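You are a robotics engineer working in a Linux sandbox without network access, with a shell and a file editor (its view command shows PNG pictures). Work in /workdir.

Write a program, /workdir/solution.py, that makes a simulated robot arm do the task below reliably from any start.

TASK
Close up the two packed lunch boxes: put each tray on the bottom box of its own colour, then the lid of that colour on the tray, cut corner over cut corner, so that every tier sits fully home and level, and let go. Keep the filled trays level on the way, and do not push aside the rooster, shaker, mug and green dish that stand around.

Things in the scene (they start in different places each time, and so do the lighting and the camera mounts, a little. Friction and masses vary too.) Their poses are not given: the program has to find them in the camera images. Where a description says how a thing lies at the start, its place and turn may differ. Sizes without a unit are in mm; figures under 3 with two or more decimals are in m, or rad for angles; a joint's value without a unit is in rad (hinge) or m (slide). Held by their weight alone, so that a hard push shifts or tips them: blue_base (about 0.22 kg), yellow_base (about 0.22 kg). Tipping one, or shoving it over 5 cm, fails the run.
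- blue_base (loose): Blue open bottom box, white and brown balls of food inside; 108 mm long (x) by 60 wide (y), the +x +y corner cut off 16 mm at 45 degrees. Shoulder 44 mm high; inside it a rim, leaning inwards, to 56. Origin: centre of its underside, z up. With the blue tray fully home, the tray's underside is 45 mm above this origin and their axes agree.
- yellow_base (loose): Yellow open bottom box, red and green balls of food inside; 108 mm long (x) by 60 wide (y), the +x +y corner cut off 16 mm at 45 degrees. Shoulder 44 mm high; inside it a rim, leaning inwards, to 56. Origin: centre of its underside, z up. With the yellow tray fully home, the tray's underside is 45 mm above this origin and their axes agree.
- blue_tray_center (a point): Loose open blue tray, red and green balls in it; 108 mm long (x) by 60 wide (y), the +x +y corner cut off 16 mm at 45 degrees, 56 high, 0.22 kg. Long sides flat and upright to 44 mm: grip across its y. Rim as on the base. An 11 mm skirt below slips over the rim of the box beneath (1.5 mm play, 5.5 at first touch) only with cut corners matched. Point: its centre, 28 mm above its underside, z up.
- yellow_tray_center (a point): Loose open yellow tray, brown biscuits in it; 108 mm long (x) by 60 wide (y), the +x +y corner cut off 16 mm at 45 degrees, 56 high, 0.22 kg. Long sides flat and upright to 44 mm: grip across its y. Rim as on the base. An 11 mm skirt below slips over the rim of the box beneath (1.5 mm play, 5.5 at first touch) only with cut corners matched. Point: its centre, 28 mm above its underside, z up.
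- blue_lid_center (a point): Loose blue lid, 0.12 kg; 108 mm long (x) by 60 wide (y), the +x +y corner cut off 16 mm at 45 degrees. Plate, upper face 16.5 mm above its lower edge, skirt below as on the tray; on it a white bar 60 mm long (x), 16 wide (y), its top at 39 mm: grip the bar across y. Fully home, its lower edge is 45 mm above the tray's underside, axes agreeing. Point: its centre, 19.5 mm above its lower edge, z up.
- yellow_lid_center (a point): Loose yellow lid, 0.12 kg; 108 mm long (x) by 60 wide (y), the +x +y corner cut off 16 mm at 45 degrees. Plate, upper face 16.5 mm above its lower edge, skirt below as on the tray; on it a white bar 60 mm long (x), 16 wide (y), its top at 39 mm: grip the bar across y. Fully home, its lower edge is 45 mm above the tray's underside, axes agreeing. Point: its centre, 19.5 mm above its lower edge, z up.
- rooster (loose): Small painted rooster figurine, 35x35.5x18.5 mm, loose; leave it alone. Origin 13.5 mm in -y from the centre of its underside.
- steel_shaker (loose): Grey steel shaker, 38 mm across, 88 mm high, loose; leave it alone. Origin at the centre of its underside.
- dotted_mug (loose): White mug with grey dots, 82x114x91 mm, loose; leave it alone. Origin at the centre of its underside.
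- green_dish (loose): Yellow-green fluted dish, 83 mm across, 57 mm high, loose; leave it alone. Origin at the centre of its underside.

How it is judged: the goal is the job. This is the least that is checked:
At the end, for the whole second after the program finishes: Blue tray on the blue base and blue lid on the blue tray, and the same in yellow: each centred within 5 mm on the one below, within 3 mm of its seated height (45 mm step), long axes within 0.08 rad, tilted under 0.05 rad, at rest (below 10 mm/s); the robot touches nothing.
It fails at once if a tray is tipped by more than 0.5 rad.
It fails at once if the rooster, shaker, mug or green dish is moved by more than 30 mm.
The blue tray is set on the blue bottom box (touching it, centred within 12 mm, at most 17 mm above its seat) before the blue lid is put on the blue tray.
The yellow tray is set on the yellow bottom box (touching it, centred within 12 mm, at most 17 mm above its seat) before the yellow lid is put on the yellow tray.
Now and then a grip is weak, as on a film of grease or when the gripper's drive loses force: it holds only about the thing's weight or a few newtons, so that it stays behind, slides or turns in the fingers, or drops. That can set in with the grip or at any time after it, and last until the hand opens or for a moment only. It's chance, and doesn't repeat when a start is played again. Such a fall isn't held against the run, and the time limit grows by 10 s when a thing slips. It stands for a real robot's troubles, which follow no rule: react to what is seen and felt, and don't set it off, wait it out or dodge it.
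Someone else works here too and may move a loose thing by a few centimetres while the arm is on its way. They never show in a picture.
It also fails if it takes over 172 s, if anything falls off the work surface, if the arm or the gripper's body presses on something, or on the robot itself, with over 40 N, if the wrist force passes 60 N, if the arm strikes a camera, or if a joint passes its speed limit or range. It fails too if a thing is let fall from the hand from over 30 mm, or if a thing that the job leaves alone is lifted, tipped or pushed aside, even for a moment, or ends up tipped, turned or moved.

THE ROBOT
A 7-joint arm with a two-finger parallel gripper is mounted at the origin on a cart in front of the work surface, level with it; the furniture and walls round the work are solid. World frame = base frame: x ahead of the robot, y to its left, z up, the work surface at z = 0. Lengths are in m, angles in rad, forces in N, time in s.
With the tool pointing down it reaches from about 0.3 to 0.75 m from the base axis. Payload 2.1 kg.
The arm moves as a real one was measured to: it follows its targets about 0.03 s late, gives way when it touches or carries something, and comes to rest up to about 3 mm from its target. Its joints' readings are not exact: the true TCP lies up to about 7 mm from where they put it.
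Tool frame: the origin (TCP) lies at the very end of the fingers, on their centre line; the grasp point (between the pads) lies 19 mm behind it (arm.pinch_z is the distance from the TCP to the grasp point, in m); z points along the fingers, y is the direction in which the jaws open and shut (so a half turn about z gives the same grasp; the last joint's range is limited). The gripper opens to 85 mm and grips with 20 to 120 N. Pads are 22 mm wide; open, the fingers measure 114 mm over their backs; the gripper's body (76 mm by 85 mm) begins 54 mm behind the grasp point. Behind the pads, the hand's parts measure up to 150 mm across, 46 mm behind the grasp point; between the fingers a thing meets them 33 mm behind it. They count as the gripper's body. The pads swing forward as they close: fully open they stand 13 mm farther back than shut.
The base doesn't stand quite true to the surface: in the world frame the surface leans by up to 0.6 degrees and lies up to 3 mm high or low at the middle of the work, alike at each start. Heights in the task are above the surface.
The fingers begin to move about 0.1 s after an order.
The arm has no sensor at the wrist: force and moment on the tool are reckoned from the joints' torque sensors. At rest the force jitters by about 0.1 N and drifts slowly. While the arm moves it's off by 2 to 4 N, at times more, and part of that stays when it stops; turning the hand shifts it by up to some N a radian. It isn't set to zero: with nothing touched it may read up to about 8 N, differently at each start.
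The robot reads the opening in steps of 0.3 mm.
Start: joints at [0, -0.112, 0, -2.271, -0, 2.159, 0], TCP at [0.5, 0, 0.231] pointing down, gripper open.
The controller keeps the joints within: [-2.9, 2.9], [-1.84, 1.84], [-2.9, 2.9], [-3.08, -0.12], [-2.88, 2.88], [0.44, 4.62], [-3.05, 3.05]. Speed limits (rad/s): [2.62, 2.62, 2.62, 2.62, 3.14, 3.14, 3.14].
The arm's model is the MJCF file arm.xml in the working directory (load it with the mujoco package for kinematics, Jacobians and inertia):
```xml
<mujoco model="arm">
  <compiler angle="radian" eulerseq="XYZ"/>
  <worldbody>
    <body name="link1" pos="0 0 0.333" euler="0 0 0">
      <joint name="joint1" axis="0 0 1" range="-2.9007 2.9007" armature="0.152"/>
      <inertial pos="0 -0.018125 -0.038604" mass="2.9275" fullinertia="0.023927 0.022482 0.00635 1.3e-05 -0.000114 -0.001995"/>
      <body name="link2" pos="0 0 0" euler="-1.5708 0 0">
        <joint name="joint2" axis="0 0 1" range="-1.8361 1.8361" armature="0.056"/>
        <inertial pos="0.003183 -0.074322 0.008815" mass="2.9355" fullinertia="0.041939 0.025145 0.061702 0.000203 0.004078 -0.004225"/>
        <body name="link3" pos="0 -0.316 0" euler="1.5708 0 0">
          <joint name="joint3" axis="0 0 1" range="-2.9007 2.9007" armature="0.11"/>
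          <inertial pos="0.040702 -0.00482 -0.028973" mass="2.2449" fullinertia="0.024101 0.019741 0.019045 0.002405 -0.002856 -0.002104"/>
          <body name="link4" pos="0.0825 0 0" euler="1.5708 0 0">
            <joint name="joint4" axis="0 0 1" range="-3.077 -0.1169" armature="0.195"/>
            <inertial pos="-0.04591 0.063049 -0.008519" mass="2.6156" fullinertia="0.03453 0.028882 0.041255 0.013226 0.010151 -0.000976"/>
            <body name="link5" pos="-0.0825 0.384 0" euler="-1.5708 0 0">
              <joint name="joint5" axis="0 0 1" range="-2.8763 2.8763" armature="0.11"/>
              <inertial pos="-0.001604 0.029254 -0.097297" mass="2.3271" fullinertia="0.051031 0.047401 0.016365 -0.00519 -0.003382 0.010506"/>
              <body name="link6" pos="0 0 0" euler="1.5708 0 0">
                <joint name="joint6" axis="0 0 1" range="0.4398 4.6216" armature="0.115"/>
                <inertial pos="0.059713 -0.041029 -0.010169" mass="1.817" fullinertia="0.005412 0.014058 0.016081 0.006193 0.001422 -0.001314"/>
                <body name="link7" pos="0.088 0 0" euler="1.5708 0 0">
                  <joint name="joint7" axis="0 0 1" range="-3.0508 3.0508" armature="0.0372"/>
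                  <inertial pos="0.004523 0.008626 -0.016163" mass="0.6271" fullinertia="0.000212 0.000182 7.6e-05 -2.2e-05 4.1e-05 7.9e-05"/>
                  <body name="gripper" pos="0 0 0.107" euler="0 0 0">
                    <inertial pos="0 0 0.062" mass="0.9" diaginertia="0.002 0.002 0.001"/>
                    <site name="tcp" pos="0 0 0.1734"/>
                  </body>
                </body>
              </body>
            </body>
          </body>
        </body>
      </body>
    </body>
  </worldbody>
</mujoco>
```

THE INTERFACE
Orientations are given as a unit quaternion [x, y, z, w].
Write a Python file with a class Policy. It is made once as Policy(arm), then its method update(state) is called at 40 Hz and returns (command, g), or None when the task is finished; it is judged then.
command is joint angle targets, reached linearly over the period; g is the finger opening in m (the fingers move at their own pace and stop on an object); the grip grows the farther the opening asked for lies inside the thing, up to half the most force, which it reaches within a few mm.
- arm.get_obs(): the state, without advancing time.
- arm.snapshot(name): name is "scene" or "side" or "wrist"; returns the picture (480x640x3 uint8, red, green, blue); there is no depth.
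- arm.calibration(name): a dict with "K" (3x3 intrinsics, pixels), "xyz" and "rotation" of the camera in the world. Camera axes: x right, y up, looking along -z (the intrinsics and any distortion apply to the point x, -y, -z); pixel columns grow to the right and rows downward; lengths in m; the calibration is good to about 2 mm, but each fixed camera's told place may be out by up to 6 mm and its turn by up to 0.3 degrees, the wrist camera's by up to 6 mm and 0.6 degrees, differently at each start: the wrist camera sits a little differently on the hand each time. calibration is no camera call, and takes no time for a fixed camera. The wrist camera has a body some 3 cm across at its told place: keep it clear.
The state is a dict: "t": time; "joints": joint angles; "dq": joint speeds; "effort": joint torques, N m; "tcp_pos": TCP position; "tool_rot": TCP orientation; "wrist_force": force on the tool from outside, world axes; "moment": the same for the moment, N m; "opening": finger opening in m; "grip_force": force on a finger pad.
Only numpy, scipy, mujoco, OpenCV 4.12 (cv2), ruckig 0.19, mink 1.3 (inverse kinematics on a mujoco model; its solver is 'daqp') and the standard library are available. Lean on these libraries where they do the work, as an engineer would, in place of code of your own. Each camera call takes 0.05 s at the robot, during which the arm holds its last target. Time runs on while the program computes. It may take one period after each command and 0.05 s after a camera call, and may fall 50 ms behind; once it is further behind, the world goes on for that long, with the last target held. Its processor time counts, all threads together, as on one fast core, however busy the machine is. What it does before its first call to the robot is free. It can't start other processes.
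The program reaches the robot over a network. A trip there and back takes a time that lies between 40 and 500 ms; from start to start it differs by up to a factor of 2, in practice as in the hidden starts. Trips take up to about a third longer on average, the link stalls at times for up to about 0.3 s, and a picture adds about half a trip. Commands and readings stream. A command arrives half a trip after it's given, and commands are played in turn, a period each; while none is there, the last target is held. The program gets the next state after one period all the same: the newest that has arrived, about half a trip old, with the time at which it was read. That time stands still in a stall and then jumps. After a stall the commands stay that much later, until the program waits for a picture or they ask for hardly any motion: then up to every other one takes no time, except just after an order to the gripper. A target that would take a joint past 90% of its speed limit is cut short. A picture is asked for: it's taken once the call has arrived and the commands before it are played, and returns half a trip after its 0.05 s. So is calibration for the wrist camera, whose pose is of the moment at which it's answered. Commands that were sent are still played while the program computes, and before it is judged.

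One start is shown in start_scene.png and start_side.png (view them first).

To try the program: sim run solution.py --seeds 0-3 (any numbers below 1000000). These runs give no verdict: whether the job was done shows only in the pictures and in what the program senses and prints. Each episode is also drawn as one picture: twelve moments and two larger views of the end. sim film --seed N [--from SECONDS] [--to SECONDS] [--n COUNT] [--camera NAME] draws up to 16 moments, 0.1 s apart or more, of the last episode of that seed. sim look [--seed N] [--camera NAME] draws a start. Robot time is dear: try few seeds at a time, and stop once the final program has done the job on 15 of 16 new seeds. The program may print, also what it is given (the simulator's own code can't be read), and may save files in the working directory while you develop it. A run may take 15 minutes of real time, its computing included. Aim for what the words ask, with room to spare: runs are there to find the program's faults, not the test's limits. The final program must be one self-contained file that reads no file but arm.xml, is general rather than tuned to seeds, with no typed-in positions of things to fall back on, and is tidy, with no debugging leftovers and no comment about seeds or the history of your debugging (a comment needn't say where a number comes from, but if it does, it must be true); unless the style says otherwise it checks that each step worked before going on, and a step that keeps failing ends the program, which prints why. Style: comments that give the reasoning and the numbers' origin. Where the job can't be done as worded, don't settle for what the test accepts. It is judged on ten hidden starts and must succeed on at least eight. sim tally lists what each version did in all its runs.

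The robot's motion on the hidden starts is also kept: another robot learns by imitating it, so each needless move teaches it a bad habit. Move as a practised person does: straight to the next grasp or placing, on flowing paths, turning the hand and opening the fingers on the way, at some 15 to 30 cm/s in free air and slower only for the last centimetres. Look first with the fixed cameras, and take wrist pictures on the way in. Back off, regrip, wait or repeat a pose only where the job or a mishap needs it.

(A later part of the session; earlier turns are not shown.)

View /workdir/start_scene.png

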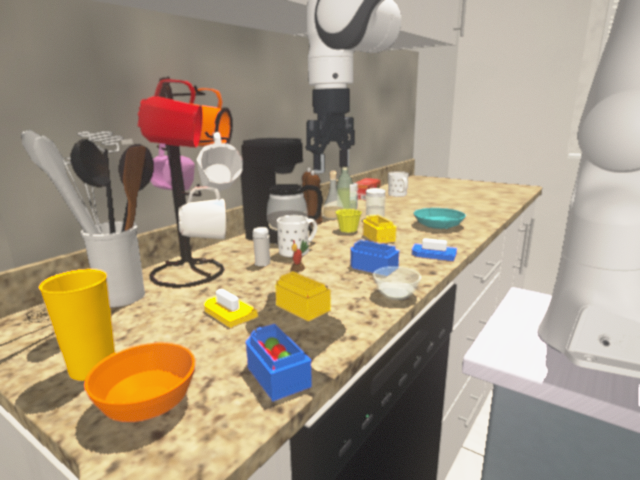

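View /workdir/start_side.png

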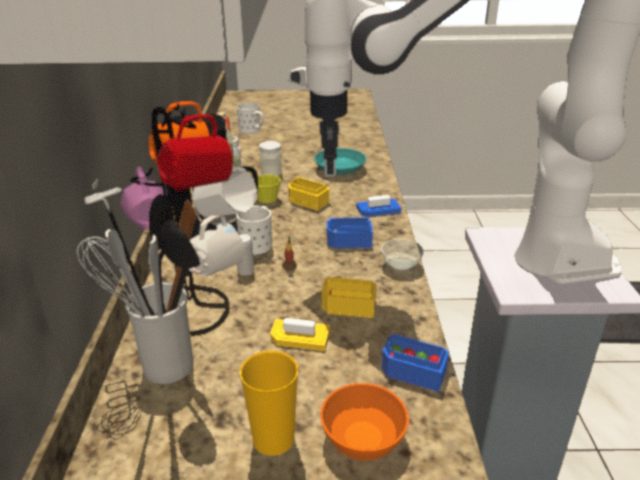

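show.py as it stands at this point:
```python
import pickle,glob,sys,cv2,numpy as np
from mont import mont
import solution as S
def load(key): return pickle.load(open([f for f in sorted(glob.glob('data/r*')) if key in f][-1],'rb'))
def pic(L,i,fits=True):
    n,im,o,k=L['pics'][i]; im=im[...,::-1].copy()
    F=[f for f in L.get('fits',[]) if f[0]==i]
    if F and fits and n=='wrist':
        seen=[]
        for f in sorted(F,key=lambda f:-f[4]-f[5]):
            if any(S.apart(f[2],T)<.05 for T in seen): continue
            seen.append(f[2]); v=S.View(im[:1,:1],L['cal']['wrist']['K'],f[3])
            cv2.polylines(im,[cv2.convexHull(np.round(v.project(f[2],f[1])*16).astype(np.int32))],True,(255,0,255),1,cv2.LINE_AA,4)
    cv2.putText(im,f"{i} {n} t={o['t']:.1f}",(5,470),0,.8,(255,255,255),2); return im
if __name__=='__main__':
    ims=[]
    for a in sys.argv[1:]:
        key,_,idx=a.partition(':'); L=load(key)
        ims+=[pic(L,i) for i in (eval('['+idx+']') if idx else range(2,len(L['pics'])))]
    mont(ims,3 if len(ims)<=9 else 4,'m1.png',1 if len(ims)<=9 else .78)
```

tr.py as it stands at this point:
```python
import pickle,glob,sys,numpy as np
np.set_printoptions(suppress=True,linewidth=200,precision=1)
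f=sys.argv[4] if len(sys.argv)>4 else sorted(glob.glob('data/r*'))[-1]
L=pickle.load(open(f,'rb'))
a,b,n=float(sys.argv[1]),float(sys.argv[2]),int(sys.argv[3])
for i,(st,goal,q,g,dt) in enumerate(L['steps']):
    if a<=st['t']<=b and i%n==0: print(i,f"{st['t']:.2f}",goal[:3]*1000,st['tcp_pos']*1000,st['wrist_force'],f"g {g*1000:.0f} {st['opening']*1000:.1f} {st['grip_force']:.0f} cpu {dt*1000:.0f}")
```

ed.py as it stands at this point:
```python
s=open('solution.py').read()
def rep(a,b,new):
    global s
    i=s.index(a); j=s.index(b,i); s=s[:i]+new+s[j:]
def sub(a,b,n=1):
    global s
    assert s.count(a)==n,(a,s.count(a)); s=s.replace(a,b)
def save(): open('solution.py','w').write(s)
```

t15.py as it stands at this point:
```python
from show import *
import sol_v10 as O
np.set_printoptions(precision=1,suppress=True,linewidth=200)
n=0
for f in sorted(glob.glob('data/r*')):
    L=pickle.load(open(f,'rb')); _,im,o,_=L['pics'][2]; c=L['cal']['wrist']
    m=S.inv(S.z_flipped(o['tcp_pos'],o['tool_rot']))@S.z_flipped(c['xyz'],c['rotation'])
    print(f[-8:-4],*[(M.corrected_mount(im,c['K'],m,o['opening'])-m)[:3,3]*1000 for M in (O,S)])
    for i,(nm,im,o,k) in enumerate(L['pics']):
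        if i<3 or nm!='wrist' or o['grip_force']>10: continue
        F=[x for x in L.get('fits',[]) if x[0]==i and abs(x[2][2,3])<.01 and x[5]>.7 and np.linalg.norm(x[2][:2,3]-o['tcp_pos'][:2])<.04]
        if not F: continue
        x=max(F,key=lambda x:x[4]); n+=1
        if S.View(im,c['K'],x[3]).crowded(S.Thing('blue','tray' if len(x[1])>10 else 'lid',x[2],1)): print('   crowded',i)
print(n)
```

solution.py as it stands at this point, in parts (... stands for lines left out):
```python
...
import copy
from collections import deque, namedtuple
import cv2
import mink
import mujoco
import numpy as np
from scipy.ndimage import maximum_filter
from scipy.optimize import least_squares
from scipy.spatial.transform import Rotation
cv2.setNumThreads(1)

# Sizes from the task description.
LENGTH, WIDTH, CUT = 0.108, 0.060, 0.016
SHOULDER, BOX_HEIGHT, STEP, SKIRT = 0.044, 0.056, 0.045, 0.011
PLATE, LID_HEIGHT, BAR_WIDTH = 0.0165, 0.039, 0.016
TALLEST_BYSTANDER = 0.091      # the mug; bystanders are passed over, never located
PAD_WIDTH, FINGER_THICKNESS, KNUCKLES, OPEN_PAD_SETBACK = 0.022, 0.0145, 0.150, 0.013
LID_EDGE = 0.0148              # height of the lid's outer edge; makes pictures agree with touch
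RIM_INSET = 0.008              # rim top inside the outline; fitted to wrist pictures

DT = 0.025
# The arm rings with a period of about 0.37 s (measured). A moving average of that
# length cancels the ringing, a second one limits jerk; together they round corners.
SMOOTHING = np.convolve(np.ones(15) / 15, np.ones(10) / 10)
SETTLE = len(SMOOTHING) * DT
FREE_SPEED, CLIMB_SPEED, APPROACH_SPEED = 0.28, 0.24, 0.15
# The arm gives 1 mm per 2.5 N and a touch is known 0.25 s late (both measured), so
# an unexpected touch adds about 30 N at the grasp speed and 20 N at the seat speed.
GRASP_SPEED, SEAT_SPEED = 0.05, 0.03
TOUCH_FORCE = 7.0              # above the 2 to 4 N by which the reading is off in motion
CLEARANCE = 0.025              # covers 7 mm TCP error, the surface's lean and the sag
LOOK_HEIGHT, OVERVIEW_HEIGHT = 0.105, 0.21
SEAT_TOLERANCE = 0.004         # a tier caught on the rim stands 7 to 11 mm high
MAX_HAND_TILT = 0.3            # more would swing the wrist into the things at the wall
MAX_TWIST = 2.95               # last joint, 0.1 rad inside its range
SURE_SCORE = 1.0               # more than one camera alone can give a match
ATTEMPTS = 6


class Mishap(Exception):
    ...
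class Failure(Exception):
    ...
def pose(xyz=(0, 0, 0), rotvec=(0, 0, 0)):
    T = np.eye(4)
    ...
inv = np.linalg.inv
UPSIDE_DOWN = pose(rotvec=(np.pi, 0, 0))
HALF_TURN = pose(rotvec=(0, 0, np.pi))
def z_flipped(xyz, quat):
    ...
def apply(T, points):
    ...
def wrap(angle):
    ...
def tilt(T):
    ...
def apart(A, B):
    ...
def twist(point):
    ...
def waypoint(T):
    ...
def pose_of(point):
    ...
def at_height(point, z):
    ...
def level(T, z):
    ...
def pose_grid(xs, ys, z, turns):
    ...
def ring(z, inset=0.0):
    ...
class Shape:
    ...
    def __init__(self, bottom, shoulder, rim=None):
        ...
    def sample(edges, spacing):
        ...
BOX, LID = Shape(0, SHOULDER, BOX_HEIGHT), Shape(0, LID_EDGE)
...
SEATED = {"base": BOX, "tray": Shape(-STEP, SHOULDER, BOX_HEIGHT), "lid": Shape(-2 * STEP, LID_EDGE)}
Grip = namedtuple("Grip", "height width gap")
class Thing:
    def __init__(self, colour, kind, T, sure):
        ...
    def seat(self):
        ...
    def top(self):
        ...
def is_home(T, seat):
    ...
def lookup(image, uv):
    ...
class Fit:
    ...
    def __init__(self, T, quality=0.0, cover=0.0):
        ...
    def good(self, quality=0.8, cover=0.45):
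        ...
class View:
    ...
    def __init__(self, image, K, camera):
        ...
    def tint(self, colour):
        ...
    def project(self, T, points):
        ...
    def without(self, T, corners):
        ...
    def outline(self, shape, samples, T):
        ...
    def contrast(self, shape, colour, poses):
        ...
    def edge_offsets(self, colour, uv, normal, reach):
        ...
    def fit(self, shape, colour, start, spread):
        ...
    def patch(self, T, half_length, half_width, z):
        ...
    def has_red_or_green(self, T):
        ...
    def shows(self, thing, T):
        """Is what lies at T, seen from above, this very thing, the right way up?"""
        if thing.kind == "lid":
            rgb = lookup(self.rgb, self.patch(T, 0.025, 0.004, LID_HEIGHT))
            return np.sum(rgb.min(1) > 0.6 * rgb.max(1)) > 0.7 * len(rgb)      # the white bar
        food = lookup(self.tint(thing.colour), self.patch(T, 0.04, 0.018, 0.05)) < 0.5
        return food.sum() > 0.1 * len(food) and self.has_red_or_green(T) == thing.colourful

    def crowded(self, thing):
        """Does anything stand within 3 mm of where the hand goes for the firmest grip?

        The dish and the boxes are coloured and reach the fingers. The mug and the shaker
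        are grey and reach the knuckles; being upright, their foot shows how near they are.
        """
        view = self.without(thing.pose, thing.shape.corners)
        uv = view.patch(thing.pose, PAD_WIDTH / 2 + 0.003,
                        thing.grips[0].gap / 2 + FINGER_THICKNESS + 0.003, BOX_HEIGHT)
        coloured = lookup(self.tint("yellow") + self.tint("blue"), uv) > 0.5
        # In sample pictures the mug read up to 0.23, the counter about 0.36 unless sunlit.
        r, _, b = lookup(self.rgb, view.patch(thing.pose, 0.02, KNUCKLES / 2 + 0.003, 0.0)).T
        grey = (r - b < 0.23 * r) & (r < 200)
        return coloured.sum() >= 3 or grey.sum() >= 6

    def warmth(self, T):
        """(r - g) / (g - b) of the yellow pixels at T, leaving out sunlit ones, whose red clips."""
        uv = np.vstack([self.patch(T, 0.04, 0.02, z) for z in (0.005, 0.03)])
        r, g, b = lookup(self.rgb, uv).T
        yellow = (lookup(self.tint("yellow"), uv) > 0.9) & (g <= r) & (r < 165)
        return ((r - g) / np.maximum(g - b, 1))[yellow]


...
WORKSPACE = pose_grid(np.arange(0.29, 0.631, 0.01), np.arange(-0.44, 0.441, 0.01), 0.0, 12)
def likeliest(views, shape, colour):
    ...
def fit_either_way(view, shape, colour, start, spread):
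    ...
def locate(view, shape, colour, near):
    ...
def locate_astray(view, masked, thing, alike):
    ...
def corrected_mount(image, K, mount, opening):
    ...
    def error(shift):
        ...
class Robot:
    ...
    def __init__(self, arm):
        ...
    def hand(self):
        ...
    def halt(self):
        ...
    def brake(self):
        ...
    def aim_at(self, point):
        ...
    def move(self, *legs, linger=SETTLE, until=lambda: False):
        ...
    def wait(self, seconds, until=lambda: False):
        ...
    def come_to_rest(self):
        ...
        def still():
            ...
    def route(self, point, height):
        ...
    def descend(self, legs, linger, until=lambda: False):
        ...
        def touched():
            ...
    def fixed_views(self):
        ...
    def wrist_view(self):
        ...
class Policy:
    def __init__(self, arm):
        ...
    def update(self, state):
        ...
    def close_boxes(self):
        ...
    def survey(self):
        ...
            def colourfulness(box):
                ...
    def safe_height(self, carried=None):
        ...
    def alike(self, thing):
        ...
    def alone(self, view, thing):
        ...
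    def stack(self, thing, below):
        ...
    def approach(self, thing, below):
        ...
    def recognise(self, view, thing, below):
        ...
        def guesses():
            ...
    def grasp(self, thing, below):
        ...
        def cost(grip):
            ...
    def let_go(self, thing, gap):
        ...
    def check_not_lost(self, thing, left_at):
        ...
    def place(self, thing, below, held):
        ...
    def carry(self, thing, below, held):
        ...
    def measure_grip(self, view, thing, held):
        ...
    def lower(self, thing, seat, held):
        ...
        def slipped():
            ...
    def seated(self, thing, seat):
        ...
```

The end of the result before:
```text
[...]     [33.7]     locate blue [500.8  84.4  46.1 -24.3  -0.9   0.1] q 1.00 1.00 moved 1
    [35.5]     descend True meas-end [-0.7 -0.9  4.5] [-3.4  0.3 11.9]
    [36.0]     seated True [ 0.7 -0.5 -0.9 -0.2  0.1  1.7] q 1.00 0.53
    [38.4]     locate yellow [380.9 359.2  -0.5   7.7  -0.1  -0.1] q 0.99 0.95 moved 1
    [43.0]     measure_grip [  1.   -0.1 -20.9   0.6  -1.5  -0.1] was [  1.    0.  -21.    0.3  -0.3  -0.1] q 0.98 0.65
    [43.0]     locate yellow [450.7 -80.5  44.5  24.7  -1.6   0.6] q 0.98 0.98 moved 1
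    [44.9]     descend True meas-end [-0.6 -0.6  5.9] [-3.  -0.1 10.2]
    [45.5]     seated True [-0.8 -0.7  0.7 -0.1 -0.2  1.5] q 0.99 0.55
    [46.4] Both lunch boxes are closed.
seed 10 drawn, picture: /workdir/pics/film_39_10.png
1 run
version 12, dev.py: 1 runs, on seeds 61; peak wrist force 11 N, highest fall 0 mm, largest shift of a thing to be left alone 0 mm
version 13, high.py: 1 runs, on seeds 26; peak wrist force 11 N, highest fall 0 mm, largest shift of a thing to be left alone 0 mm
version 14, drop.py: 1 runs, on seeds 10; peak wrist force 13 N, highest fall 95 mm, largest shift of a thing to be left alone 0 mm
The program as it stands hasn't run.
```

```bash
cd /workdir && python show.py 2532:13,14,15
```

View /workdir/m1.png

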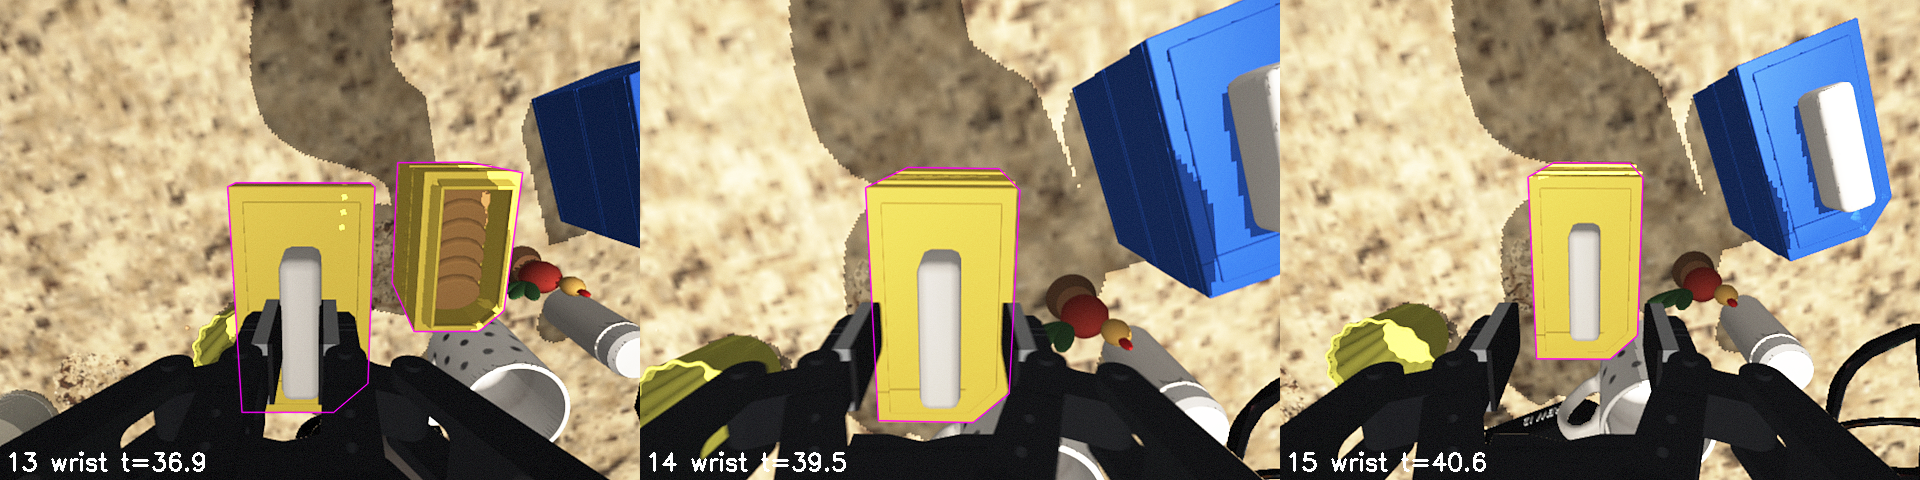

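```bash
cd /workdir && python tr.py 38.4 39.9 1 $(ls data/r*2532.pkl); python - <<'E'
import pickle,glob
L=pickle.load(open(glob.glob('/workdir/data/r*2532.pkl')[0],'rb')); o=L['pics'][14][2]; print(o['t'],o['tcp_pos'],o['opening'],o['dq'])
E
```

```text
1314 38.41 [564.  -79.6 122.2] [563.  -80.3 128.4] [ 1.1 -0.7 -1.2] g 0 14.3 61 cpu 0
1315 38.43 [564.  -79.6 121.5] [563.  -80.3 127.5] [ 0.9 -0.3 -1.1] g 0 14.3 61 cpu 0
1316 38.46 [564.  -79.6 120.7] [563.  -80.3 126.7] [ 0.4 -0.6 -1.3] g 0 14.3 61 cpu 0
1317 38.48 [564.  -79.6 120. ] [563.  -80.3 126.1] [ 0.9 -0.8 -1.4] g 0 14.3 61 cpu 0
1318 38.50 [564.  -79.6 119.3] [563.  -80.3 125.3] [ 1.  -0.9 -1.4] g 0 14.3 61 cpu 0
1319 38.52 [564.  -79.6 118.6] [563.1 -80.3 124.5] [ 0.9 -0.9 -1.8] g 0 14.3 61 cpu 0
1320 38.56 [564.  -79.6 118. ] [563.1 -80.3 123.4] [ 0.7 -0.9 -1.9] g 0 14.3 61 cpu 0
1321 38.58 [564.  -79.6 117.4] [563.1 -80.3 122.9] [ 0.8 -0.9 -1.7] g 0 14.3 61 cpu 0
1322 38.60 [564.  -79.6 116.8] [563.1 -80.3 122.2] [ 0.7 -1.3 -2. ] g 0 14.3 61 cpu 0
1323 38.63 [564.  -79.6 116.2] [563.1 -80.3 121.3] [ 0.5 -1.4 -1.7] g 0 14.3 61 cpu 0
1324 38.65 [564.  -79.6 115.7] [563.1 -80.3 120.8] [ 0.6 -1.2 -2. ] g 0 14.3 61 cpu 0
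1325 38.67 [564.  -79.6 115.3] [563.1 -80.3 120.2] [-0.4 -1.   1. ] g 0 14.3 62 cpu 1
1326 38.71 [564.  -79.6 114.9] [563.3 -80.3 119.7] [-1.6 -0.2  4.3] g 0 14.3 62 cpu 0
1327 38.73 [564.  -79.6 114.6] [563.5 -80.3 119.7] [-1.2 -0.7  3.6] g 0 14.3 62 cpu 0
1328 38.76 [564.  -79.6 114.3] [563.7 -80.3 119.8] [-0.7 -0.6  3.1] g 0 14.3 62 cpu 0
1329 38.78 [564.  -79.6 114. ] [563.7 -80.3 119.7] [-0.9 -0.4  3.5] g 0 14.3 62 cpu 0
1330 38.81 [564.  -79.6 113.8] [563.7 -80.3 119.6] [-1.  -0.1  4.8] g 0 14.3 62 cpu 0
1331 38.83 [564.  -79.6 113.9] [563.7 -80.3 119.5] [-1.5 -0.1  6. ] g 50 14.3 62 cpu 0
1332 38.84 [564.  -79.6 114. ] [563.7 -80.3 119.4] [-1.6  0.1  7. ] g 50 14.3 62 cpu 0
1333 38.87 [564.  -79.6 114.1] [563.7 -80.3 119.4] [-1.8 -0.1  8. ] g 50 14.3 62 cpu 0
1334 38.90 [564.  -79.6 114.3] [563.7 -80.3 119.3] [-2.1  0.1  8.6] g 50 14.3 63 cpu 0
1335 38.93 [564.  -79.6 114.5] [563.6 -80.2 119.3] [-2.1 -0.   9.2] g 50 14.3 63 cpu 0
1336 38.96 [564.  -79.6 114.7] [563.6 -80.2 119.3] [-2.5  0.1  9.5] g 50 14.3 63 cpu 0
1337 38.98 [564.  -79.6 115. ] [563.6 -80.2 119.3] [-2.7  0.1 10.3] g 50 14.3 63 cpu 0
1338 39.01 [564.  -79.6 115.2] [563.6 -80.2 119.2] [-2.6  0.2 10.5] g 50 14.3 63 cpu 1
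1339 39.03 [564.  -79.6 115.5] [563.6 -80.2 119.2] [-2.6  0.3 10.5] g 50 14.3 63 cpu 0
1340 39.05 [564.  -79.6 115.9] [563.6 -80.2 119.2] [-3.   0.3 10.6] g 50 14.3 63 cpu 0
1341 39.08 [564.  -79.6 116.2] [563.6 -80.2 119.2] [-2.8  0.2 10.7] g 50 14.3 63 cpu 2
1342 39.08 [564.  -79.6 116.5] [563.6 -80.2 119.2] [-2.8  0.2 10.7] g 50 14.3 63 cpu 0
1343 39.13 [564.  -79.6 116.8] [563.6 -80.2 119. ] [ 0.9 -0.4  1.1] g 50 17.8 0 cpu 0
1344 39.14 [564.  -79.6 117.1] [563.5 -80.2 118.8] [ 0.5 -0.5  0.7] g 50 18.9 0 cpu 1
1345 39.17 [564.  -79.6 117.4] [563.3 -80.2 117.8] [ 0.8 -0.2  0.1] g 50 22.7 0 cpu 25
1346 39.49 [564.  -79.6 117.8] [564.4 -80.4 116.5] [ 0.7  0.6 -1.1] g 50 49.9 0 cpu 0
1347 39.52 [564.  -79.6 118.2] [564.3 -80.3 116.4] [ 0.5  0.3 -1.5] g 50 49.9 0 cpu 0
1348 39.56 [564.  -79.6 118.8] [564.1 -80.3 116.3] [ 1.   0.4 -1.4] g 50 49.9 0 cpu 0
1349 39.57 [564.  -79.6 119.6] [564.1 -80.3 116.3] [ 0.9  0.5 -1.4] g 50 49.9 0 cpu 0
1350 39.59 [564.  -79.6 120.5] [564.1 -80.3 116.3] [ 1.   0.6 -1.6] g 50 49.9 0 cpu 0
1351 39.63 [564.  -79.6 121.8] [564.1 -80.3 116.3] [ 0.8  0.7 -1.3] g 50 49.9 0 cpu 0
1352 39.66 [564.  -79.6 123.3] [564.1 -80.3 116.3] [ 0.9  0.7 -1.3] g 50 49.9 0 cpu 0
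1353 39.68 [564.  -79.6 125.1] [564.1 -80.3 116.3] [ 0.9  0.5 -1. ] g 50 49.9 0 cpu 0
1354 39.72 [564.  -79.6 127.1] [564.2 -80.3 116.4] [ 1.   0.6 -1.4] g 50 49.9 0 cpu 0
1355 39.74 [563.9 -79.6 129.5] [564.2 -80.3 116.5] [ 1.   0.5 -1.5] g 50 49.9 0 cpu 0
1356 39.76 [563.9 -79.6 132.1] [564.3 -80.3 116.6] [ 1.   0.6 -1.8] g 50 49.9 0 cpu 0
1357 39.78 [563.9 -79.6 134.9] [564.3 -80.3 117. ] [ 0.9  0.8 -2. ] g 50 49.9 0 cpu 0
1358 39.81 [563.8 -79.6 137.8] [564.4 -80.4 117.6] [ 0.8  0.8 -2.4] g 50 49.9 0 cpu 0
1359 39.83 [563.7 -79.6 140.9] [564.5 -80.4 118.5] [ 1.2  1.2 -2.6] g 50 49.9 0 cpu 0
1360 39.86 [563.7 -79.6 144. ] [564.6 -80.4 119.8] [ 1.3  0.8 -2.7] g 50 49.9 0 cpu 0
1361 39.88 [563.6 -79.6 147.1] [564.7 -80.4 120.8] [ 1.1  1.  -2.7] g 50 49.9 0 cpu 0
1362 39.90 [563.5 -79.6 150. ] [564.8 -80.4 122.7] [ 0.4  0.5 -2.8] g 50 49.9 0 cpu 1
39.4833 [ 0.56446282 -0.08036422  0.11645055] 0.049937999999999996 [ 0.0007993  -0.00591769 -0.00023314  0.00118487 -0.00069042 -0.0239867
  0.00031744]
```

```bash
cd /workdir && cat > e3.py <<'E'
from ed import *
sub("SEAT_TOLERANCE = 0.004 ","SEAT_TOLERANCE = 0.005 ")
save()
E
python e3.py; cat solution.py wrap.py > dev.py; sim run dev.py --seeds 53,67; sim tally | tail -2; python -m pyflakes solution.py; awk 'length>120' solution.py
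```

```text
seed 53: ran (46.63 s, 1.73 s of it while the program computed)
  peaks (forces smoothed over 0.04 s; joint_speed as a share of its limit): {'wrist_N': 13.52, 'joint_speed': 0.38}
  printed:
    data/r1799218614921771258.pkl
    [1.0]     corrected_mount [-0.0006  0.0015  0.0009]
    [5.2]     locate yellow [567.2 262.5   1.4 -40.    0.2   0. ] q 0.99 0.99 moved 2
    [9.7]     measure_grip [  0.8  -0.1 -12.2  -0.3  -0.8  -0. ] was [  0.3   0.  -11.9   0.   -0.   -0.1] q 1.00 0.46
    [9.7]     locate yellow [411.7 120.9  -0.8  13.   -0.1  -1. ] q 1.00 1.00 moved 0
    [11.9]     descend True meas-end [-0.7 -0.2  5. ] [-4.8 -2.  17.2]
    [12.7]     seated True [ 0.1 -0.2 -0.1  0.3 -1.5 -0.1] q 1.00 0.63
    [16.1]     locate blue [ 562.3 -348.7    2.7   26.6   -0.    -0.4] q 1.00 1.00 moved 3
    [20.7]     measure_grip [  1.3  -0.1 -12.2   0.1  -0.5  -0.4] was [  0.8   0.  -12.    0.2  -0.2  -0.2] q 1.00 0.46
    [20.7]     locate blue [509.1 -36.5  -0.   30.3  -0.2   0. ] q 1.00 0.89 moved 1
    [22.8]     descend True meas-end [-0.8 -0.6  5.8] [-7.7  0.5 16.4]
    [23.9]     seated True [-0.2 -0.1  0.2  0.  -0.9  0.9] q 1.00 0.64
    [26.6]     locate yellow [416.3 260.4  -0.9  31.4  -0.2  -0. ] q 0.99 0.99 moved 0
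    [30.5]     measure_grip [  1.   -0.3 -20.9  -0.3  -0.8  -0.2] was [  0.9   0.  -21.    0.   -0.3  -0.2] q 1.00 0.62
    [30.5]     locate yellow [410.9 120.9  43.2  13.3  -0.8  -0.7] q 1.00 1.00 moved 1
    [32.5]     descend True meas-end [-0.9 -0.2  5.8] [-2.7 -1.6  8.3]
    [33.2]     seated True [ 0.3  0.2  0.3  0.3 -1.3 -0.1] q 0.99 0.53
    [36.6]     locate blue [ 364.5 -373.8    0.6   32.2   -0.    -0.2] q 1.00 1.00 moved 6
    [41.4]     measure_grip [  0.9  -0.3 -21.6  -0.    0.1   0.1] was [  0.6   0.  -21.5   0.1  -0.2   0.1] q 0.97 0.63
    [41.4]     locate blue [508.8 -37.1  43.9  30.4  -0.8   1.2] q 1.00 1.00 moved 1
    [43.3]     descend True meas-end [-0.5 -1.   6.5] [-3.  -2.5 11. ]
    [44.2]     seated True [ 0.1  0.   1.5 -0.3 -0.6  0.4] q 1.00 0.54
    [45.0] Both lunch boxes are closed.
seed 67: ran (53.31 s, 1.91 s of it while the program computed)
  peaks (forces smoothed over 0.04 s; joint_speed as a share of its limit): {'wrist_N': 12.41, 'joint_speed': 0.51}
  printed:
    data/r1799218614921284629.pkl
    [1.0]     corrected_mount [-0.0062 -0.0026  0.0007]
    [5.0]     locate blue [ 361.  -286.6    0.3   62.6   -0.4   -0.5] q 1.00 1.00 moved 13
    [9.9]     measure_grip [ -0.   -0.2 -13.1   0.1  -0.7  -0.4] was [  0.5   0.  -13.2   0.2  -0.4  -0.2] q 1.00 0.47
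    [9.9]     locate blue [543.3 -67.2   1.6 -13.6  -0.5   0.2] q 0.97 0.88 moved 1
    [11.9]     descend True meas-end [-0.9 -0.6  5.5] [-0.3 -0.2  9.9]
    [12.7]     seated True [ 0.2 -0.4  0.5 -0.2  0.3  0.8] q 0.98 0.65
    [15.2]     locate yellow [ 514.4 -339.3    2.8   12.4   -0.2   -0.2] q 1.00 1.00 moved 10
    [20.4]     measure_grip [ -0.   -0.2 -12.7   0.1  -1.   -0.2] was [  0.5   0.  -12.    0.2  -0.2  -0.1] q 1.00 0.47
    [20.4]     locate yellow [525.1  78.9   0.6  -9.4  -0.2   0.1] q 0.97 0.89 moved 0
    [22.4]     descend True meas-end [-0.9 -1.   6. ] [-3.4 -0.7 10.2]
    [23.2]     seated True [-0.9 -0.6  0.8 -0.5  0.6  0.4] q 1.00 0.67
    [25.4]     locate blue [415.7 224.8  -0.3 -44.2  -0.2   0.1] q 1.00 1.00 moved 1
    [29.8]     measure_grip [ -0.1   0.  -21.2  -0.1  -1.7  -0. ] was [  0.3   0.  -21.3   0.1  -0.4  -0. ] q 1.00 0.70
    [29.8]     locate blue [543.2 -66.9  46.4 -14.9  -0.    0.3] q 1.00 1.00 moved 0
    [31.9]     descend True meas-end [-0.1 -0.8  5.5] [ 0.1 -1.4  7.4]
    [32.7]     seated True [ 0.6 -1.  -1.1 -0.3  0.6  0.9] q 0.90 0.56
    [35.7]     locate yellow [471.2 327.4   0.3 -32.2   0.2   0.1] q 0.98 0.98 moved 11
    [40.1]     measure_grip [ -0.9   0.  -20.6   0.2  -2.1   0.1] was [  0.4   0.  -20.9   0.   -0.    0.1] q 0.98 0.65
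    [40.1]     locate yellow [524.9  78.5  45.2 -10.6  -0.3   0.2] q 0.99 0.99 moved 0
    [40.6]     descend False meas-end [ 10.1 120.   70.3] [0.1 0.5 0.6]
    [40.9] yellow lid: slipped out of the fingers
    [42.4]     locate yellow [524.2  78.8  91.6 -10.3   0.4   0.1] q 0.97 0.40 moved 1
    [42.4]     locate yellow [548.2 183.   -0.4 -79.8  -0.1   0.1] q 0.99 0.88 moved 20
    [47.8]     measure_grip [ -1.6   0.1 -19.1   0.   -1.7   0.1] was [  0.1   0.  -21.3  -0.   -0.1   0.1] q 0.98 0.66
    [47.8]     locate yellow [525.1  78.3  44.8 -10.7  -0.1   0.4] q 0.98 0.98 moved 0
    [50.0]     descend True meas-end [ 0.1 -0.6  6.5] [-2.1 -0.5  7.8]
    [50.8]     seated True [ 0.7 -0.7  0.   0.2  1.4  1.6] q 0.88 0.53
    [51.6] Both lunch boxes are closed.
seed 53 drawn, picture: /workdir/pics/film_41_53.png
seed 67 drawn, picture: /workdir/pics/film_41_67.png
2 run
version 15, dev.py: 2 runs, on seeds 53,67; peak wrist force 14 N, highest fall 115 mm, largest shift of a thing to be left alone 0 mm
The program as it stands hasn't run.
solution.py:767:9: local variable 'robot' is assigned to but never used
```

```bash
cd /workdir && python show.py 4629:13,14,16; sed -n 760,772p solution.py; python tr.py 39.6 41.2 3 $(ls data/r*4629.pkl)
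```

View /workdir/m1.png

```text
            thing.pose, thing.astray = level(left_at, 0.0), True
            self.robot.gap = thing.wide
            raise Mishap("slipped out of the fingers")

    # Putting down.

    def place(self, thing, below, held):
        robot = self.robot
        for _ in range(3):
            held = yield from self.carry(thing, below, held)
            seat = below.seat()
            if (yield from self.lower(thing, seat, held)):
                break
1320 39.63 [536.2 200.3 176.5] [535.8 198.9 175.1] [-0.1  1.9 -3.2] g 0 14.6 62 cpu 0
1323 39.64 [536.2 200.3 176.5] [535.7 199.  175.1] [-0.4  2.2 -3.1] g 0 14.6 62 cpu 0
1326 40.22 [536.1 200.1 176.5] [535.6 199.7 175.2] [ 0.2  2.3 -3.5] g 0 14.6 62 cpu 1
1329 40.30 [536.  198.7 176.5] [535.6 199.7 175.2] [ 0.3  2.3 -3.5] g 0 14.6 62 cpu 0
1332 40.38 [535.7 194.7 176.5] [535.6 199.7 175.2] [ 0.2  2.5 -3.6] g 0 14.9 47 cpu 0
1335 40.44 [535.  187.1 176.5] [535.6 199.7 175.2] [ 0.3  2.3 -3.6] g 0 15.8 10 cpu 0
1338 40.51 [534.1 175.2 176.5] [535.7 199.5 175.2] [ 0.1  2.8 -3.6] g 0 15.8 6 cpu 0
1341 40.60 [533.6 170.3 176.5] [536.4 197.5 175.2] [ 0.2  2.6 -2.7] g 0 4.9 0 cpu 0
1344 40.61 [533.6 170.3 176.5] [536.4 197.2 175.2] [ 0.1  2.1 -2.2] g 0 3.7 0 cpu 0
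1347 40.61 [533.6 170.3 176.5] [536.4 197.2 175.2] [ 0.1  2.1 -2.2] g 0 3.7 0 cpu 0
1350 40.61 [533.6 170.3 176.5] [536.4 197.2 175.2] [ 0.1  2.1 -2.2] g 0 3.7 0 cpu 0
1353 40.90 [533.7 170.5 176.4] [535.2 174.1 176.2] [ 0.6 -0.1 -0.1] g 50 0.0 0 cpu 0
1356 40.97 [533.8 171.6 175.6] [534.3 177.3 176.4] [ 0.2  3.1 -0.6] g 50 0.0 0 cpu 1
1359 41.02 [534.  174.4 173.1] [533.4 176.3 175.7] [ 1.   2.8 -1.2] g 50 0.0 0 cpu 0
1362 41.12 [534.4 178.9 167.9] [533.8 168.6 175. ] [ 1.3  0.5 -1.5] g 50 0.0 0 cpu 0
1365 41.19 [534.9 184.3 159.5] [534.7 166.5 175.4] [ 1.5  0.7 -1. ] g 50 0.0 0 cpu 0
```

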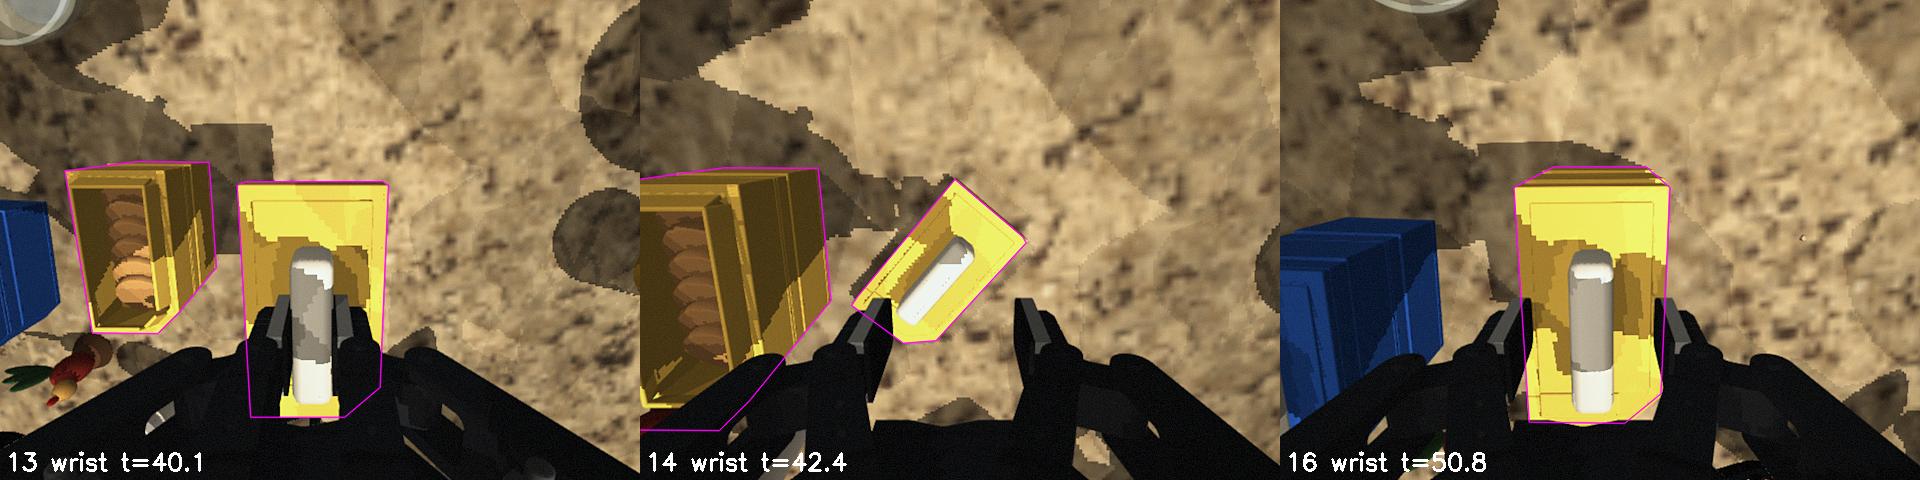

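```bash
cd /workdir && cat > e4.py <<'E'
from ed import *
rep("    def crowded(self","    def warmth(",'''    def crowded(self, thing):
        """Does anything show beside the thing, within 3 mm of the knuckles' footprint?"""
        view = self.without(thing.pose, thing.shape.corners)
        uv = view.patch(thing.pose, 0.02, KNUCKLES / 2 + 0.003, 0.0)
        box_or_dish = lookup(self.tint("yellow") + self.tint("blue"), uv) > 0.5
        # In sample pictures the mug read up to 0.23, the counter about 0.36 unless sunlit.
        r, _, b = lookup(self.rgb, uv).T
        mug_or_shaker = (r - b < 0.23 * r) & (r < 200)
        return np.sum(box_or_dish | mug_or_shaker) >= 5

''')
sub("PAD_WIDTH, FINGER_THICKNESS, KNUCKLES, OPEN_PAD_SETBACK = 0.022, 0.0145, 0.150, 0.013\n","PAD_WIDTH, OPEN_PAD_SETBACK, KNUCKLES = 0.022, 0.013, 0.150\n")
sub('''    def place(self, thing, below, held):
        robot = self.robot
''','''    def place(self, thing, below, held):
''')
save()
E
python e4.py; python -m pyflakes solution.py; python t15.py | grep -B1 crowded; sed -n 12,60p solution.py; sed -n 160,200p solution.py; sed -n '/^class Policy/,$p' solution.py
```

```text
8116 [-5.6  4.5  1.6] [-5.4  4.5  1.6]
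   crowded 5
   crowded 6
   crowded 7
   crowded 8
--
6585 [0. 0. 0.] [-4.9  3.7  0.4]
   crowded 6
--
1760 [0. 0. 0.] [-4.9  3.7  0.4]
   crowded 6
--
1531 [-5.6  4.5  1.6] [-5.4  4.5  1.6]
   crowded 5
4629 [-6.3 -2.6  0.7] [-6.2 -2.6  0.7]
   crowded 14
import copy
from collections import deque, namedtuple

import cv2
import mink
import mujoco
import numpy as np
from scipy.ndimage import maximum_filter
from scipy.optimize import least_squares
from scipy.spatial.transform import Rotation

cv2.setNumThreads(1)

# Sizes from the task description.
LENGTH, WIDTH, CUT = 0.108, 0.060, 0.016
SHOULDER, BOX_HEIGHT, STEP, SKIRT = 0.044, 0.056, 0.045, 0.011
PLATE, LID_HEIGHT, BAR_WIDTH = 0.0165, 0.039, 0.016
TALLEST_BYSTANDER = 0.091      # the mug; bystanders are passed over, never located
PAD_WIDTH, OPEN_PAD_SETBACK, KNUCKLES = 0.022, 0.013, 0.150
LID_EDGE = 0.0148              # height of the lid's outer edge; makes pictures agree with touch
RIM_INSET = 0.008              # rim top inside the outline; fitted to wrist pictures

DT = 0.025
# The arm rings with a period of about 0.37 s (measured). A moving average of that
# length cancels the ringing, a second one limits jerk; together they round corners.
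SMOOTHING = np.convolve(np.ones(15) / 15, np.ones(10) / 10)
SETTLE = len(SMOOTHING) * DT
FREE_SPEED, CLIMB_SPEED, APPROACH_SPEED = 0.28, 0.24, 0.15
# The arm gives 1 mm per 2.5 N and a touch is known 0.25 s late (both measured), so
# an unexpected touch adds about 30 N at the grasp speed and 20 N at the seat speed.
GRASP_SPEED, SEAT_SPEED = 0.05, 0.03
TOUCH_FORCE = 7.0              # above the 2 to 4 N by which the reading is off in motion
CLEARANCE = 0.025              # covers 7 mm TCP error, the surface's lean and the sag
LOOK_HEIGHT, OVERVIEW_HEIGHT = 0.105, 0.21
SEAT_TOLERANCE = 0.005         # a tier caught on the rim stands 7 to 11 mm high
MAX_HAND_TILT = 0.3            # more would swing the wrist into the things at the wall
MAX_TWIST = 2.95               # last joint, 0.1 rad inside its range
SURE_SCORE = 1.0               # more than one camera alone can give a match
ATTEMPTS = 6


class Mishap(Exception):
    """A step went wrong in a way that another attempt may put right."""


class Failure(Exception):
    """The job cannot go on."""


# A seated tier and those below it have one colour, so they show one silhouette.
SEATED = {"base": BOX, "tray": Shape(-STEP, SHOULDER, BOX_HEIGHT), "lid": Shape(-2 * STEP, LID_EDGE)}


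# The TCP's height on the thing, the width between the pads, and the opening on the way down.
Grip = namedtuple("Grip", "height width gap")


class Thing:
    def __init__(self, colour, kind, T, sure):
        self.colour, self.kind, self.pose, self.sure = colour, kind, T, sure
        self.name = f"{colour} {kind}"
        self.colourful = self.name in ("blue tray", "yellow base")    # holds red and green balls
        self.astray = False    # set once a mishap may have left it tilted or on top of something
        # grips: the firmest, then a higher and narrower one for when something is in the way.
        # wide: an opening at which the fingers leave the outline in view.
        if kind == "lid":
            # Finger tips 4.5 mm above the plate leave 18 mm of the bar between the pads.
            self.shape, self.height, self.wide, self.squeeze = LID, LID_HEIGHT, 0.050, 0.0
            self.grips = [Grip(PLATE + 0.0045, BAR_WIDTH, 0.032), Grip(PLATE + 0.012, BAR_WIDTH, 0.026)]
        else:
            # The deep grip has the rim still 8 mm short of the palm; the other takes the rim.
            # Squeezing to less than the rim's 44 mm still catches a tray that slides down.
            self.shape, self.height, self.wide, self.squeeze = BOX, BOX_HEIGHT, 0.078, 0.038
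            self.grips = [Grip(0.012, WIDTH, 0.072), Grip(0.043, 0.050, 0.058)]
        self.grip = self.grips[0]

    def seat(self):
        return self.pose @ pose((0, 0, STEP))

    def top(self):
        return self.pose[2, 3] + self.height + LENGTH / 2 * np.sin(tilt(self.pose))


def is_home(T, seat):
    error = inv(seat) @ T
    return abs(error[2, 3]) < SEAT_TOLERANCE and tilt(error) < 0.05


# -------------------------------------------------------------------- vision

class Policy:
    def __init__(self, arm):
        self.robot = Robot(arm)
        self.things = {}
        self.job = self.close_boxes()

    def update(self, state):
        self.robot.state = state
        try:
            next(self.job)
        except StopIteration:
            print("Both lunch boxes are closed.")
            return None
        except Failure as why:
            print(f"Stopped: {why}.")
            return None
        return self.robot.config.q, self.robot.gap

    def close_boxes(self):
        robot = self.robot
        self.survey()
        # Trays first, so that the tall loads never have to cross a closed box; of
        # each pair the nearer first.
        for kind, below in (("tray", "base"), ("lid", "tray")):
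            hand = robot.hand()
            for colour in sorted(("blue", "yellow"), key=lambda c: apart(self.things[c, kind].pose, hand)):
                yield from self.stack(self.things[colour, kind], self.things[colour, below])
        yield from robot.move((at_height(robot.goal, self.safe_height() + 0.01), CLIMB_SPEED))

    def survey(self):
        """Finds all six things from the start pose."""
        views = self.robot.fixed_views() + [self.robot.wrist_view()]
        wrist = views[-1]
        for colour in ("blue", "yellow"):
            # A lid's outline half fits a box, so the two shapes compete, and each
            # find is masked out before the next is looked for.
            wanted, rest, found = [BOX, BOX, LID], views, {BOX: [], LID: []}
            while wanted:
                score, T, shape = max(((*likeliest(rest, shape, colour), shape) for shape in set(wanted)),
                                      key=lambda match: match[0])
                wanted.remove(shape)
                rest = [view.without(T, shape.corners) for view in rest]
                fit = locate(wrist, shape, colour, T)
                found[shape].append((fit.pose if fit.good(0.88, 0.7) else T, score > SURE_SCORE))

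            def colourfulness(box):
                """Seeing no red or green says most of the box the wrist camera sees best into."""
                return any(view.has_red_or_green(box[0]) for view in views), apart(box[0], wrist.camera)

            plain, colourful = sorted(found[BOX], key=colourfulness)
            base, tray = (plain, colourful) if colour == "blue" else (colourful, plain)
            for kind, (T, sure) in (("base", base), ("tray", tray), ("lid", found[LID][0])):
                self.things[colour, kind] = Thing(colour, kind, T, sure)

    def safe_height(self, carried=None):
        """The height at which finger tips or a load's underside clear everything."""
        tops = [thing.top() for thing in self.things.values() if thing is not carried]
        return max(tops + [TALLEST_BYSTANDER]) + CLEARANCE

    def alike(self, thing):
        return [other for other in self.things.values() if other.colour == thing.colour and other is not thing]

    def alone(self, view, thing):
        """The view without the other things of this colour, against which no edge shows."""
        for other in self.alike(thing):
            view = view.without(other.pose, other.shape.corners)
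        return view

    def stack(self, thing, below):
        for _ in range(ATTEMPTS):
            try:
                yield from self.approach(thing, below)
                if is_home(thing.pose, below.seat()) and apart(thing.pose, below.pose) < SEAT_TOLERANCE:
                    return     # it fell into place
                held = yield from self.grasp(thing, below)
                yield from self.place(thing, below, held)
                return
            except Mishap as mishap:
                print(f"{thing.name}: {mishap}")
        yield from self.robot.move((at_height(self.robot.goal, OVERVIEW_HEIGHT), CLIMB_SPEED))
        raise Failure(f"the {thing.name} is not home after {ATTEMPTS} attempts")

    # Picking up.

    def approach(self, thing, below):
        """Goes to above the thing, setting the fingers on the way, and finds its exact pose."""
        robot = self.robot
        # If in doubt, look from high up: where it may be, then over each half of the counter.
        lookouts = [(np.clip(thing.pose[0, 3], 0.36, 0.53), thing.pose[1, 3]), (0.45, 0.22), (0.45, -0.22)]
        for _ in range(6):
            if thing.sure:
                # A fallen thing may lie on top of any of its neighbours.
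                piles = [other.top() + thing.height + CLEARANCE for other in self.things.values()
                         if thing.astray and other is not thing and apart(other.pose, thing.pose) < LENGTH]
                spot = waypoint(level(thing.pose, max(piles + [LOOK_HEIGHT])))
                # Of the two ways round, this one keeps the camera on the robot's side.
                spot[3] = wrap(2 * spot[3]) / 2
            elif lookouts:
                spot = np.array([*lookouts.pop(0), OVERVIEW_HEIGHT, 0, 0, 0])
            else:
                break
            yield from robot.move(*robot.route(spot, self.safe_height()), linger=0)
            # Only in the last half second: any sooner, narrowing could pick up the last tray again.
            robot.gap = thing.wide
            yield from robot.come_to_rest()
            view = robot.wrist_view()
            fit = self.recognise(view, thing, below)
            thing.sure = fit is not None
            if fit:
                thing.pose = fit.pose
                if fit.cover > 0.7 or apart(fit.pose, robot.hand()) < 0.02:
                    thing.grip = thing.grips[-1 if view.crowded(thing) else 0]
                    return
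        raise Failure(f"cannot find the {thing.name} lying the right way up")

    def recognise(self, view, thing, below):
        """The thing's pose in a wrist picture, trying the likeliest explanations first."""
        shape, colour, masked = thing.shape, thing.colour, self.alone(view, thing)

        def guesses():
            if thing.astray:
                yield locate(view, SEATED[thing.kind], colour, below.seat()), 0.9
            yield locate(masked, shape, colour, thing.pose), 0.88
            yield locate(masked, shape, colour, likeliest([masked], shape, colour)[1]), 0.88
            if thing.astray:
                yield locate_astray(view, masked, thing, self.alike(thing)), 0.7
            yield locate(view, shape, colour, thing.pose), 0.7

        return next((fit for fit, quality in guesses()
                     if fit.good(quality, 0.3) and view.shows(thing, fit.pose)), None)

    def grasp(self, thing, below):
        """Closes the fingers on the thing. Returns its pose in the hand."""
        robot = self.robot

        def cost(grip):
            """Turning needed; ruled out if it takes the last joint past its range."""
            here, there = waypoint(thing.pose @ grip), waypoint(below.pose @ grip)
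            beyond = max(abs(twist(here)), abs(twist(there))) > MAX_TWIST
            return abs(here[3] - robot.goal[3]) + abs(there[3] - here[3]) + 100 * beyond

        robot.gap = thing.grip.gap
        grip = pose((0, 0, thing.grip.height))
        grip = min(grip, grip @ HALF_TURN, key=cost)
        # The fingers come down along the thing's axis, slowly from where they could strike it.
        depth = thing.height - thing.grip.height
        over, near, end = (waypoint(thing.pose @ pose((0, 0, up)) @ grip) for up in (depth + 0.04, depth, 0))
        for point in (over, near, end):
            point[4:] = np.clip(point[4:], -MAX_HAND_TILT, MAX_HAND_TILT) * (tilt(thing.pose) > 0.04)
        over[2] = max(over[2], min(robot.goal[2], LOOK_HEIGHT))
        # The fingers start 0.1 s late, so they can be ordered just before the hand arrives.
        legs = [(over, APPROACH_SPEED), (near, APPROACH_SPEED), (end, GRASP_SPEED)]
        touched = yield from robot.descend(legs, SETTLE - 0.15)
        if touched and robot.state["tcp_pos"][2] > end[2] + 0.008:
            thing.grips = thing.grips[-1:]
            raise Mishap("the fingers struck something on the way down")
        robot.gap = thing.squeeze
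        yield from robot.wait(1.2, until=lambda: robot.state["grip_force"] > 30)
        # The opening reads about 1 mm under the width of what is gripped.
        opening = robot.state["opening"]
        if abs(opening + 0.001 - thing.grip.width) > 0.004:
            yield from self.let_go(thing, thing.grip.gap)
            raise Mishap(f"the fingers closed to {opening * 1000:.0f} mm")
        held = inv(robot.hand()) @ thing.pose
        held[1, 3] = 0.0       # closing centres it
        return held

    def let_go(self, thing, gap):
        robot = self.robot
        robot.gap = gap
        yield from robot.wait(1.0, until=lambda: robot.state["opening"] > thing.grip.width + 0.003)

    def check_not_lost(self, thing, left_at):
        """Only fingers that have closed on nothing are opened: a thing may hang by an edge."""
        if self.robot.state["opening"] < thing.squeeze + 0.003:
            thing.pose, thing.astray = level(left_at, 0.0), True
            self.robot.gap = thing.wide
            raise Mishap("slipped out of the fingers")

    # Putting down.

    def place(self, thing, below, held):
        for _ in range(3):
            held = yield from self.carry(thing, below, held)
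            seat = below.seat()
            if (yield from self.lower(thing, seat, held)):
                break
            print(f"{thing.name}: did not slip home, lining up again")
        else:
            raise Failure(f"the {thing.name} will not go onto the {below.name}")
        yield from self.let_go(thing, thing.wide)
        thing.pose = seat
        if not self.seated(thing, seat):
            thing.astray = True
            raise Mishap("not fully home after letting go")

    def carry(self, thing, below, held):
        """Brings the thing alongside its seat and measures both. Returns its pose in the hand."""
        robot = self.robot
        for _ in range(4):
            spot = waypoint(level(below.pose @ inv(held), 0.0))
            # Stop 12 cm short, where the load does not hide the seat. The camera sits
            # off centre, so the load hides more on one side.
            across = np.array([-np.sin(spot[3]), np.cos(spot[3])])
            side = 1 if across @ (robot.goal[:2] - spot[:2]) > 0 else -1
            spot[:2] += across * (side * 0.115 + 1.5 * robot.mount[1, 3])
            # Keep 4 cm over the rim as well, for the path's corner to round above it.
            hang = -apply(held, thing.shape.corners)[:, 2].min()
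            spot[2] = max(self.safe_height(thing), below.top() + 0.04) + hang
            opening = robot.state["opening"]
            slipped = yield from robot.move(*robot.route(spot, spot[2]), linger=0,
                                            until=lambda: robot.state["opening"] < opening - 0.003)
            left_at = robot.hand()
            if slipped:
                robot.brake()
                yield from robot.wait(0.4, until=lambda: robot.state["opening"] < thing.squeeze + 0.003)
                self.check_not_lost(thing, left_at)
            yield from robot.come_to_rest()
            self.check_not_lost(thing, robot.hand())
            view = robot.wrist_view()
            held = self.measure_grip(view, thing, held)
            view = view.without(robot.hand() @ held, thing.shape.corners)
            fit = locate(view, SEATED[below.kind], below.colour, below.pose)
            if fit.good(cover=0.25):
                below.pose = fit.pose
                if fit.cover > 0.5:
                    return held
        raise Failure(f"cannot find the {below.name}")

    def measure_grip(self, view, thing, held):
        """Between flat pads a thing can only slide along them, or turn about the jaw axis."""
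        hand, masked = self.robot.hand(), self.alone(view, thing)
        spread = (0.004, 0.001, 0.004, 0.005, 0.03, 0.01)
        fit = masked.fit(thing.shape, thing.colour, hand @ held, spread)
        if not fit.good(0.85, 0.2):
            slips = np.array([pose((x, 0, z), (0, turn, 0)) for x in np.arange(-0.024, 0.025, 0.004)
                              for z in np.arange(-0.036, 0.009, 0.004) for turn in np.arange(-0.6, 0.61, 0.06)])
            poses = hand @ slips @ held
            best = poses[np.argsort(-masked.contrast(thing.shape, thing.colour, poses))[:12]]
            fit = max([fit] + [masked.fit(thing.shape, thing.colour, T, spread) for T in best],
                      key=lambda fit: fit.quality)
        return inv(hand) @ fit.pose if fit.good(0.7, 0.15) else held

    def lower(self, thing, seat, held):
        """Sets the thing down on its seat. True if it went fully home."""
        robot = self.robot
        start, end = robot.goal, waypoint(seat @ inv(held))
        end[4:] = np.clip(end[4:], -MAX_HAND_TILT, MAX_HAND_TILT)
        # Smoothing spreads the braking over 8 mm more. Aiming 6 mm too low makes
        # sure of a touch without exceeding some 20 N.
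        legs = [(at_height(end, start[2]), FREE_SPEED),
                (at_height(end, end[2] + SKIRT + 0.008), APPROACH_SPEED),
                (at_height(end, end[2] - 0.006), SEAT_SPEED)]
        opening = robot.state["opening"]

        def slipped():
            return robot.state["opening"] < opening - 0.003

        touched = yield from robot.descend(legs, SETTLE + 0.3, until=slipped)
        if slipped():
            # Rise rather than come down on whatever has fallen.
            left_at = robot.hand()
            robot.halt()
            yield from robot.move((at_height(robot.goal, start[2]), CLIMB_SPEED), linger=0.3)
            self.check_not_lost(thing, left_at)
            return False
        if touched and abs(robot.state["tcp_pos"][2] - end[2]) < SEAT_TOLERANCE:
            return True
        # Stopped high or not at all: it is caught on the rim, or has slid in the fingers.
        yield from robot.come_to_rest()
        return self.seated(thing, seat)

    def seated(self, thing, seat):
        """Judges height and level from the size and taper of the outline, seen close up."""
        view = self.robot.wrist_view()
        if thing.kind == "tray":
            view = view.without(self.things[thing.colour, "lid"].pose, LID.corners)
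        fit = view.fit(SEATED[thing.kind], thing.colour, seat, (0.005, 0.005, 0.01, 0.01, 0.05, 0.03))
        return fit.good(0.6, 0.15) and is_home(fit.pose, seat)
```

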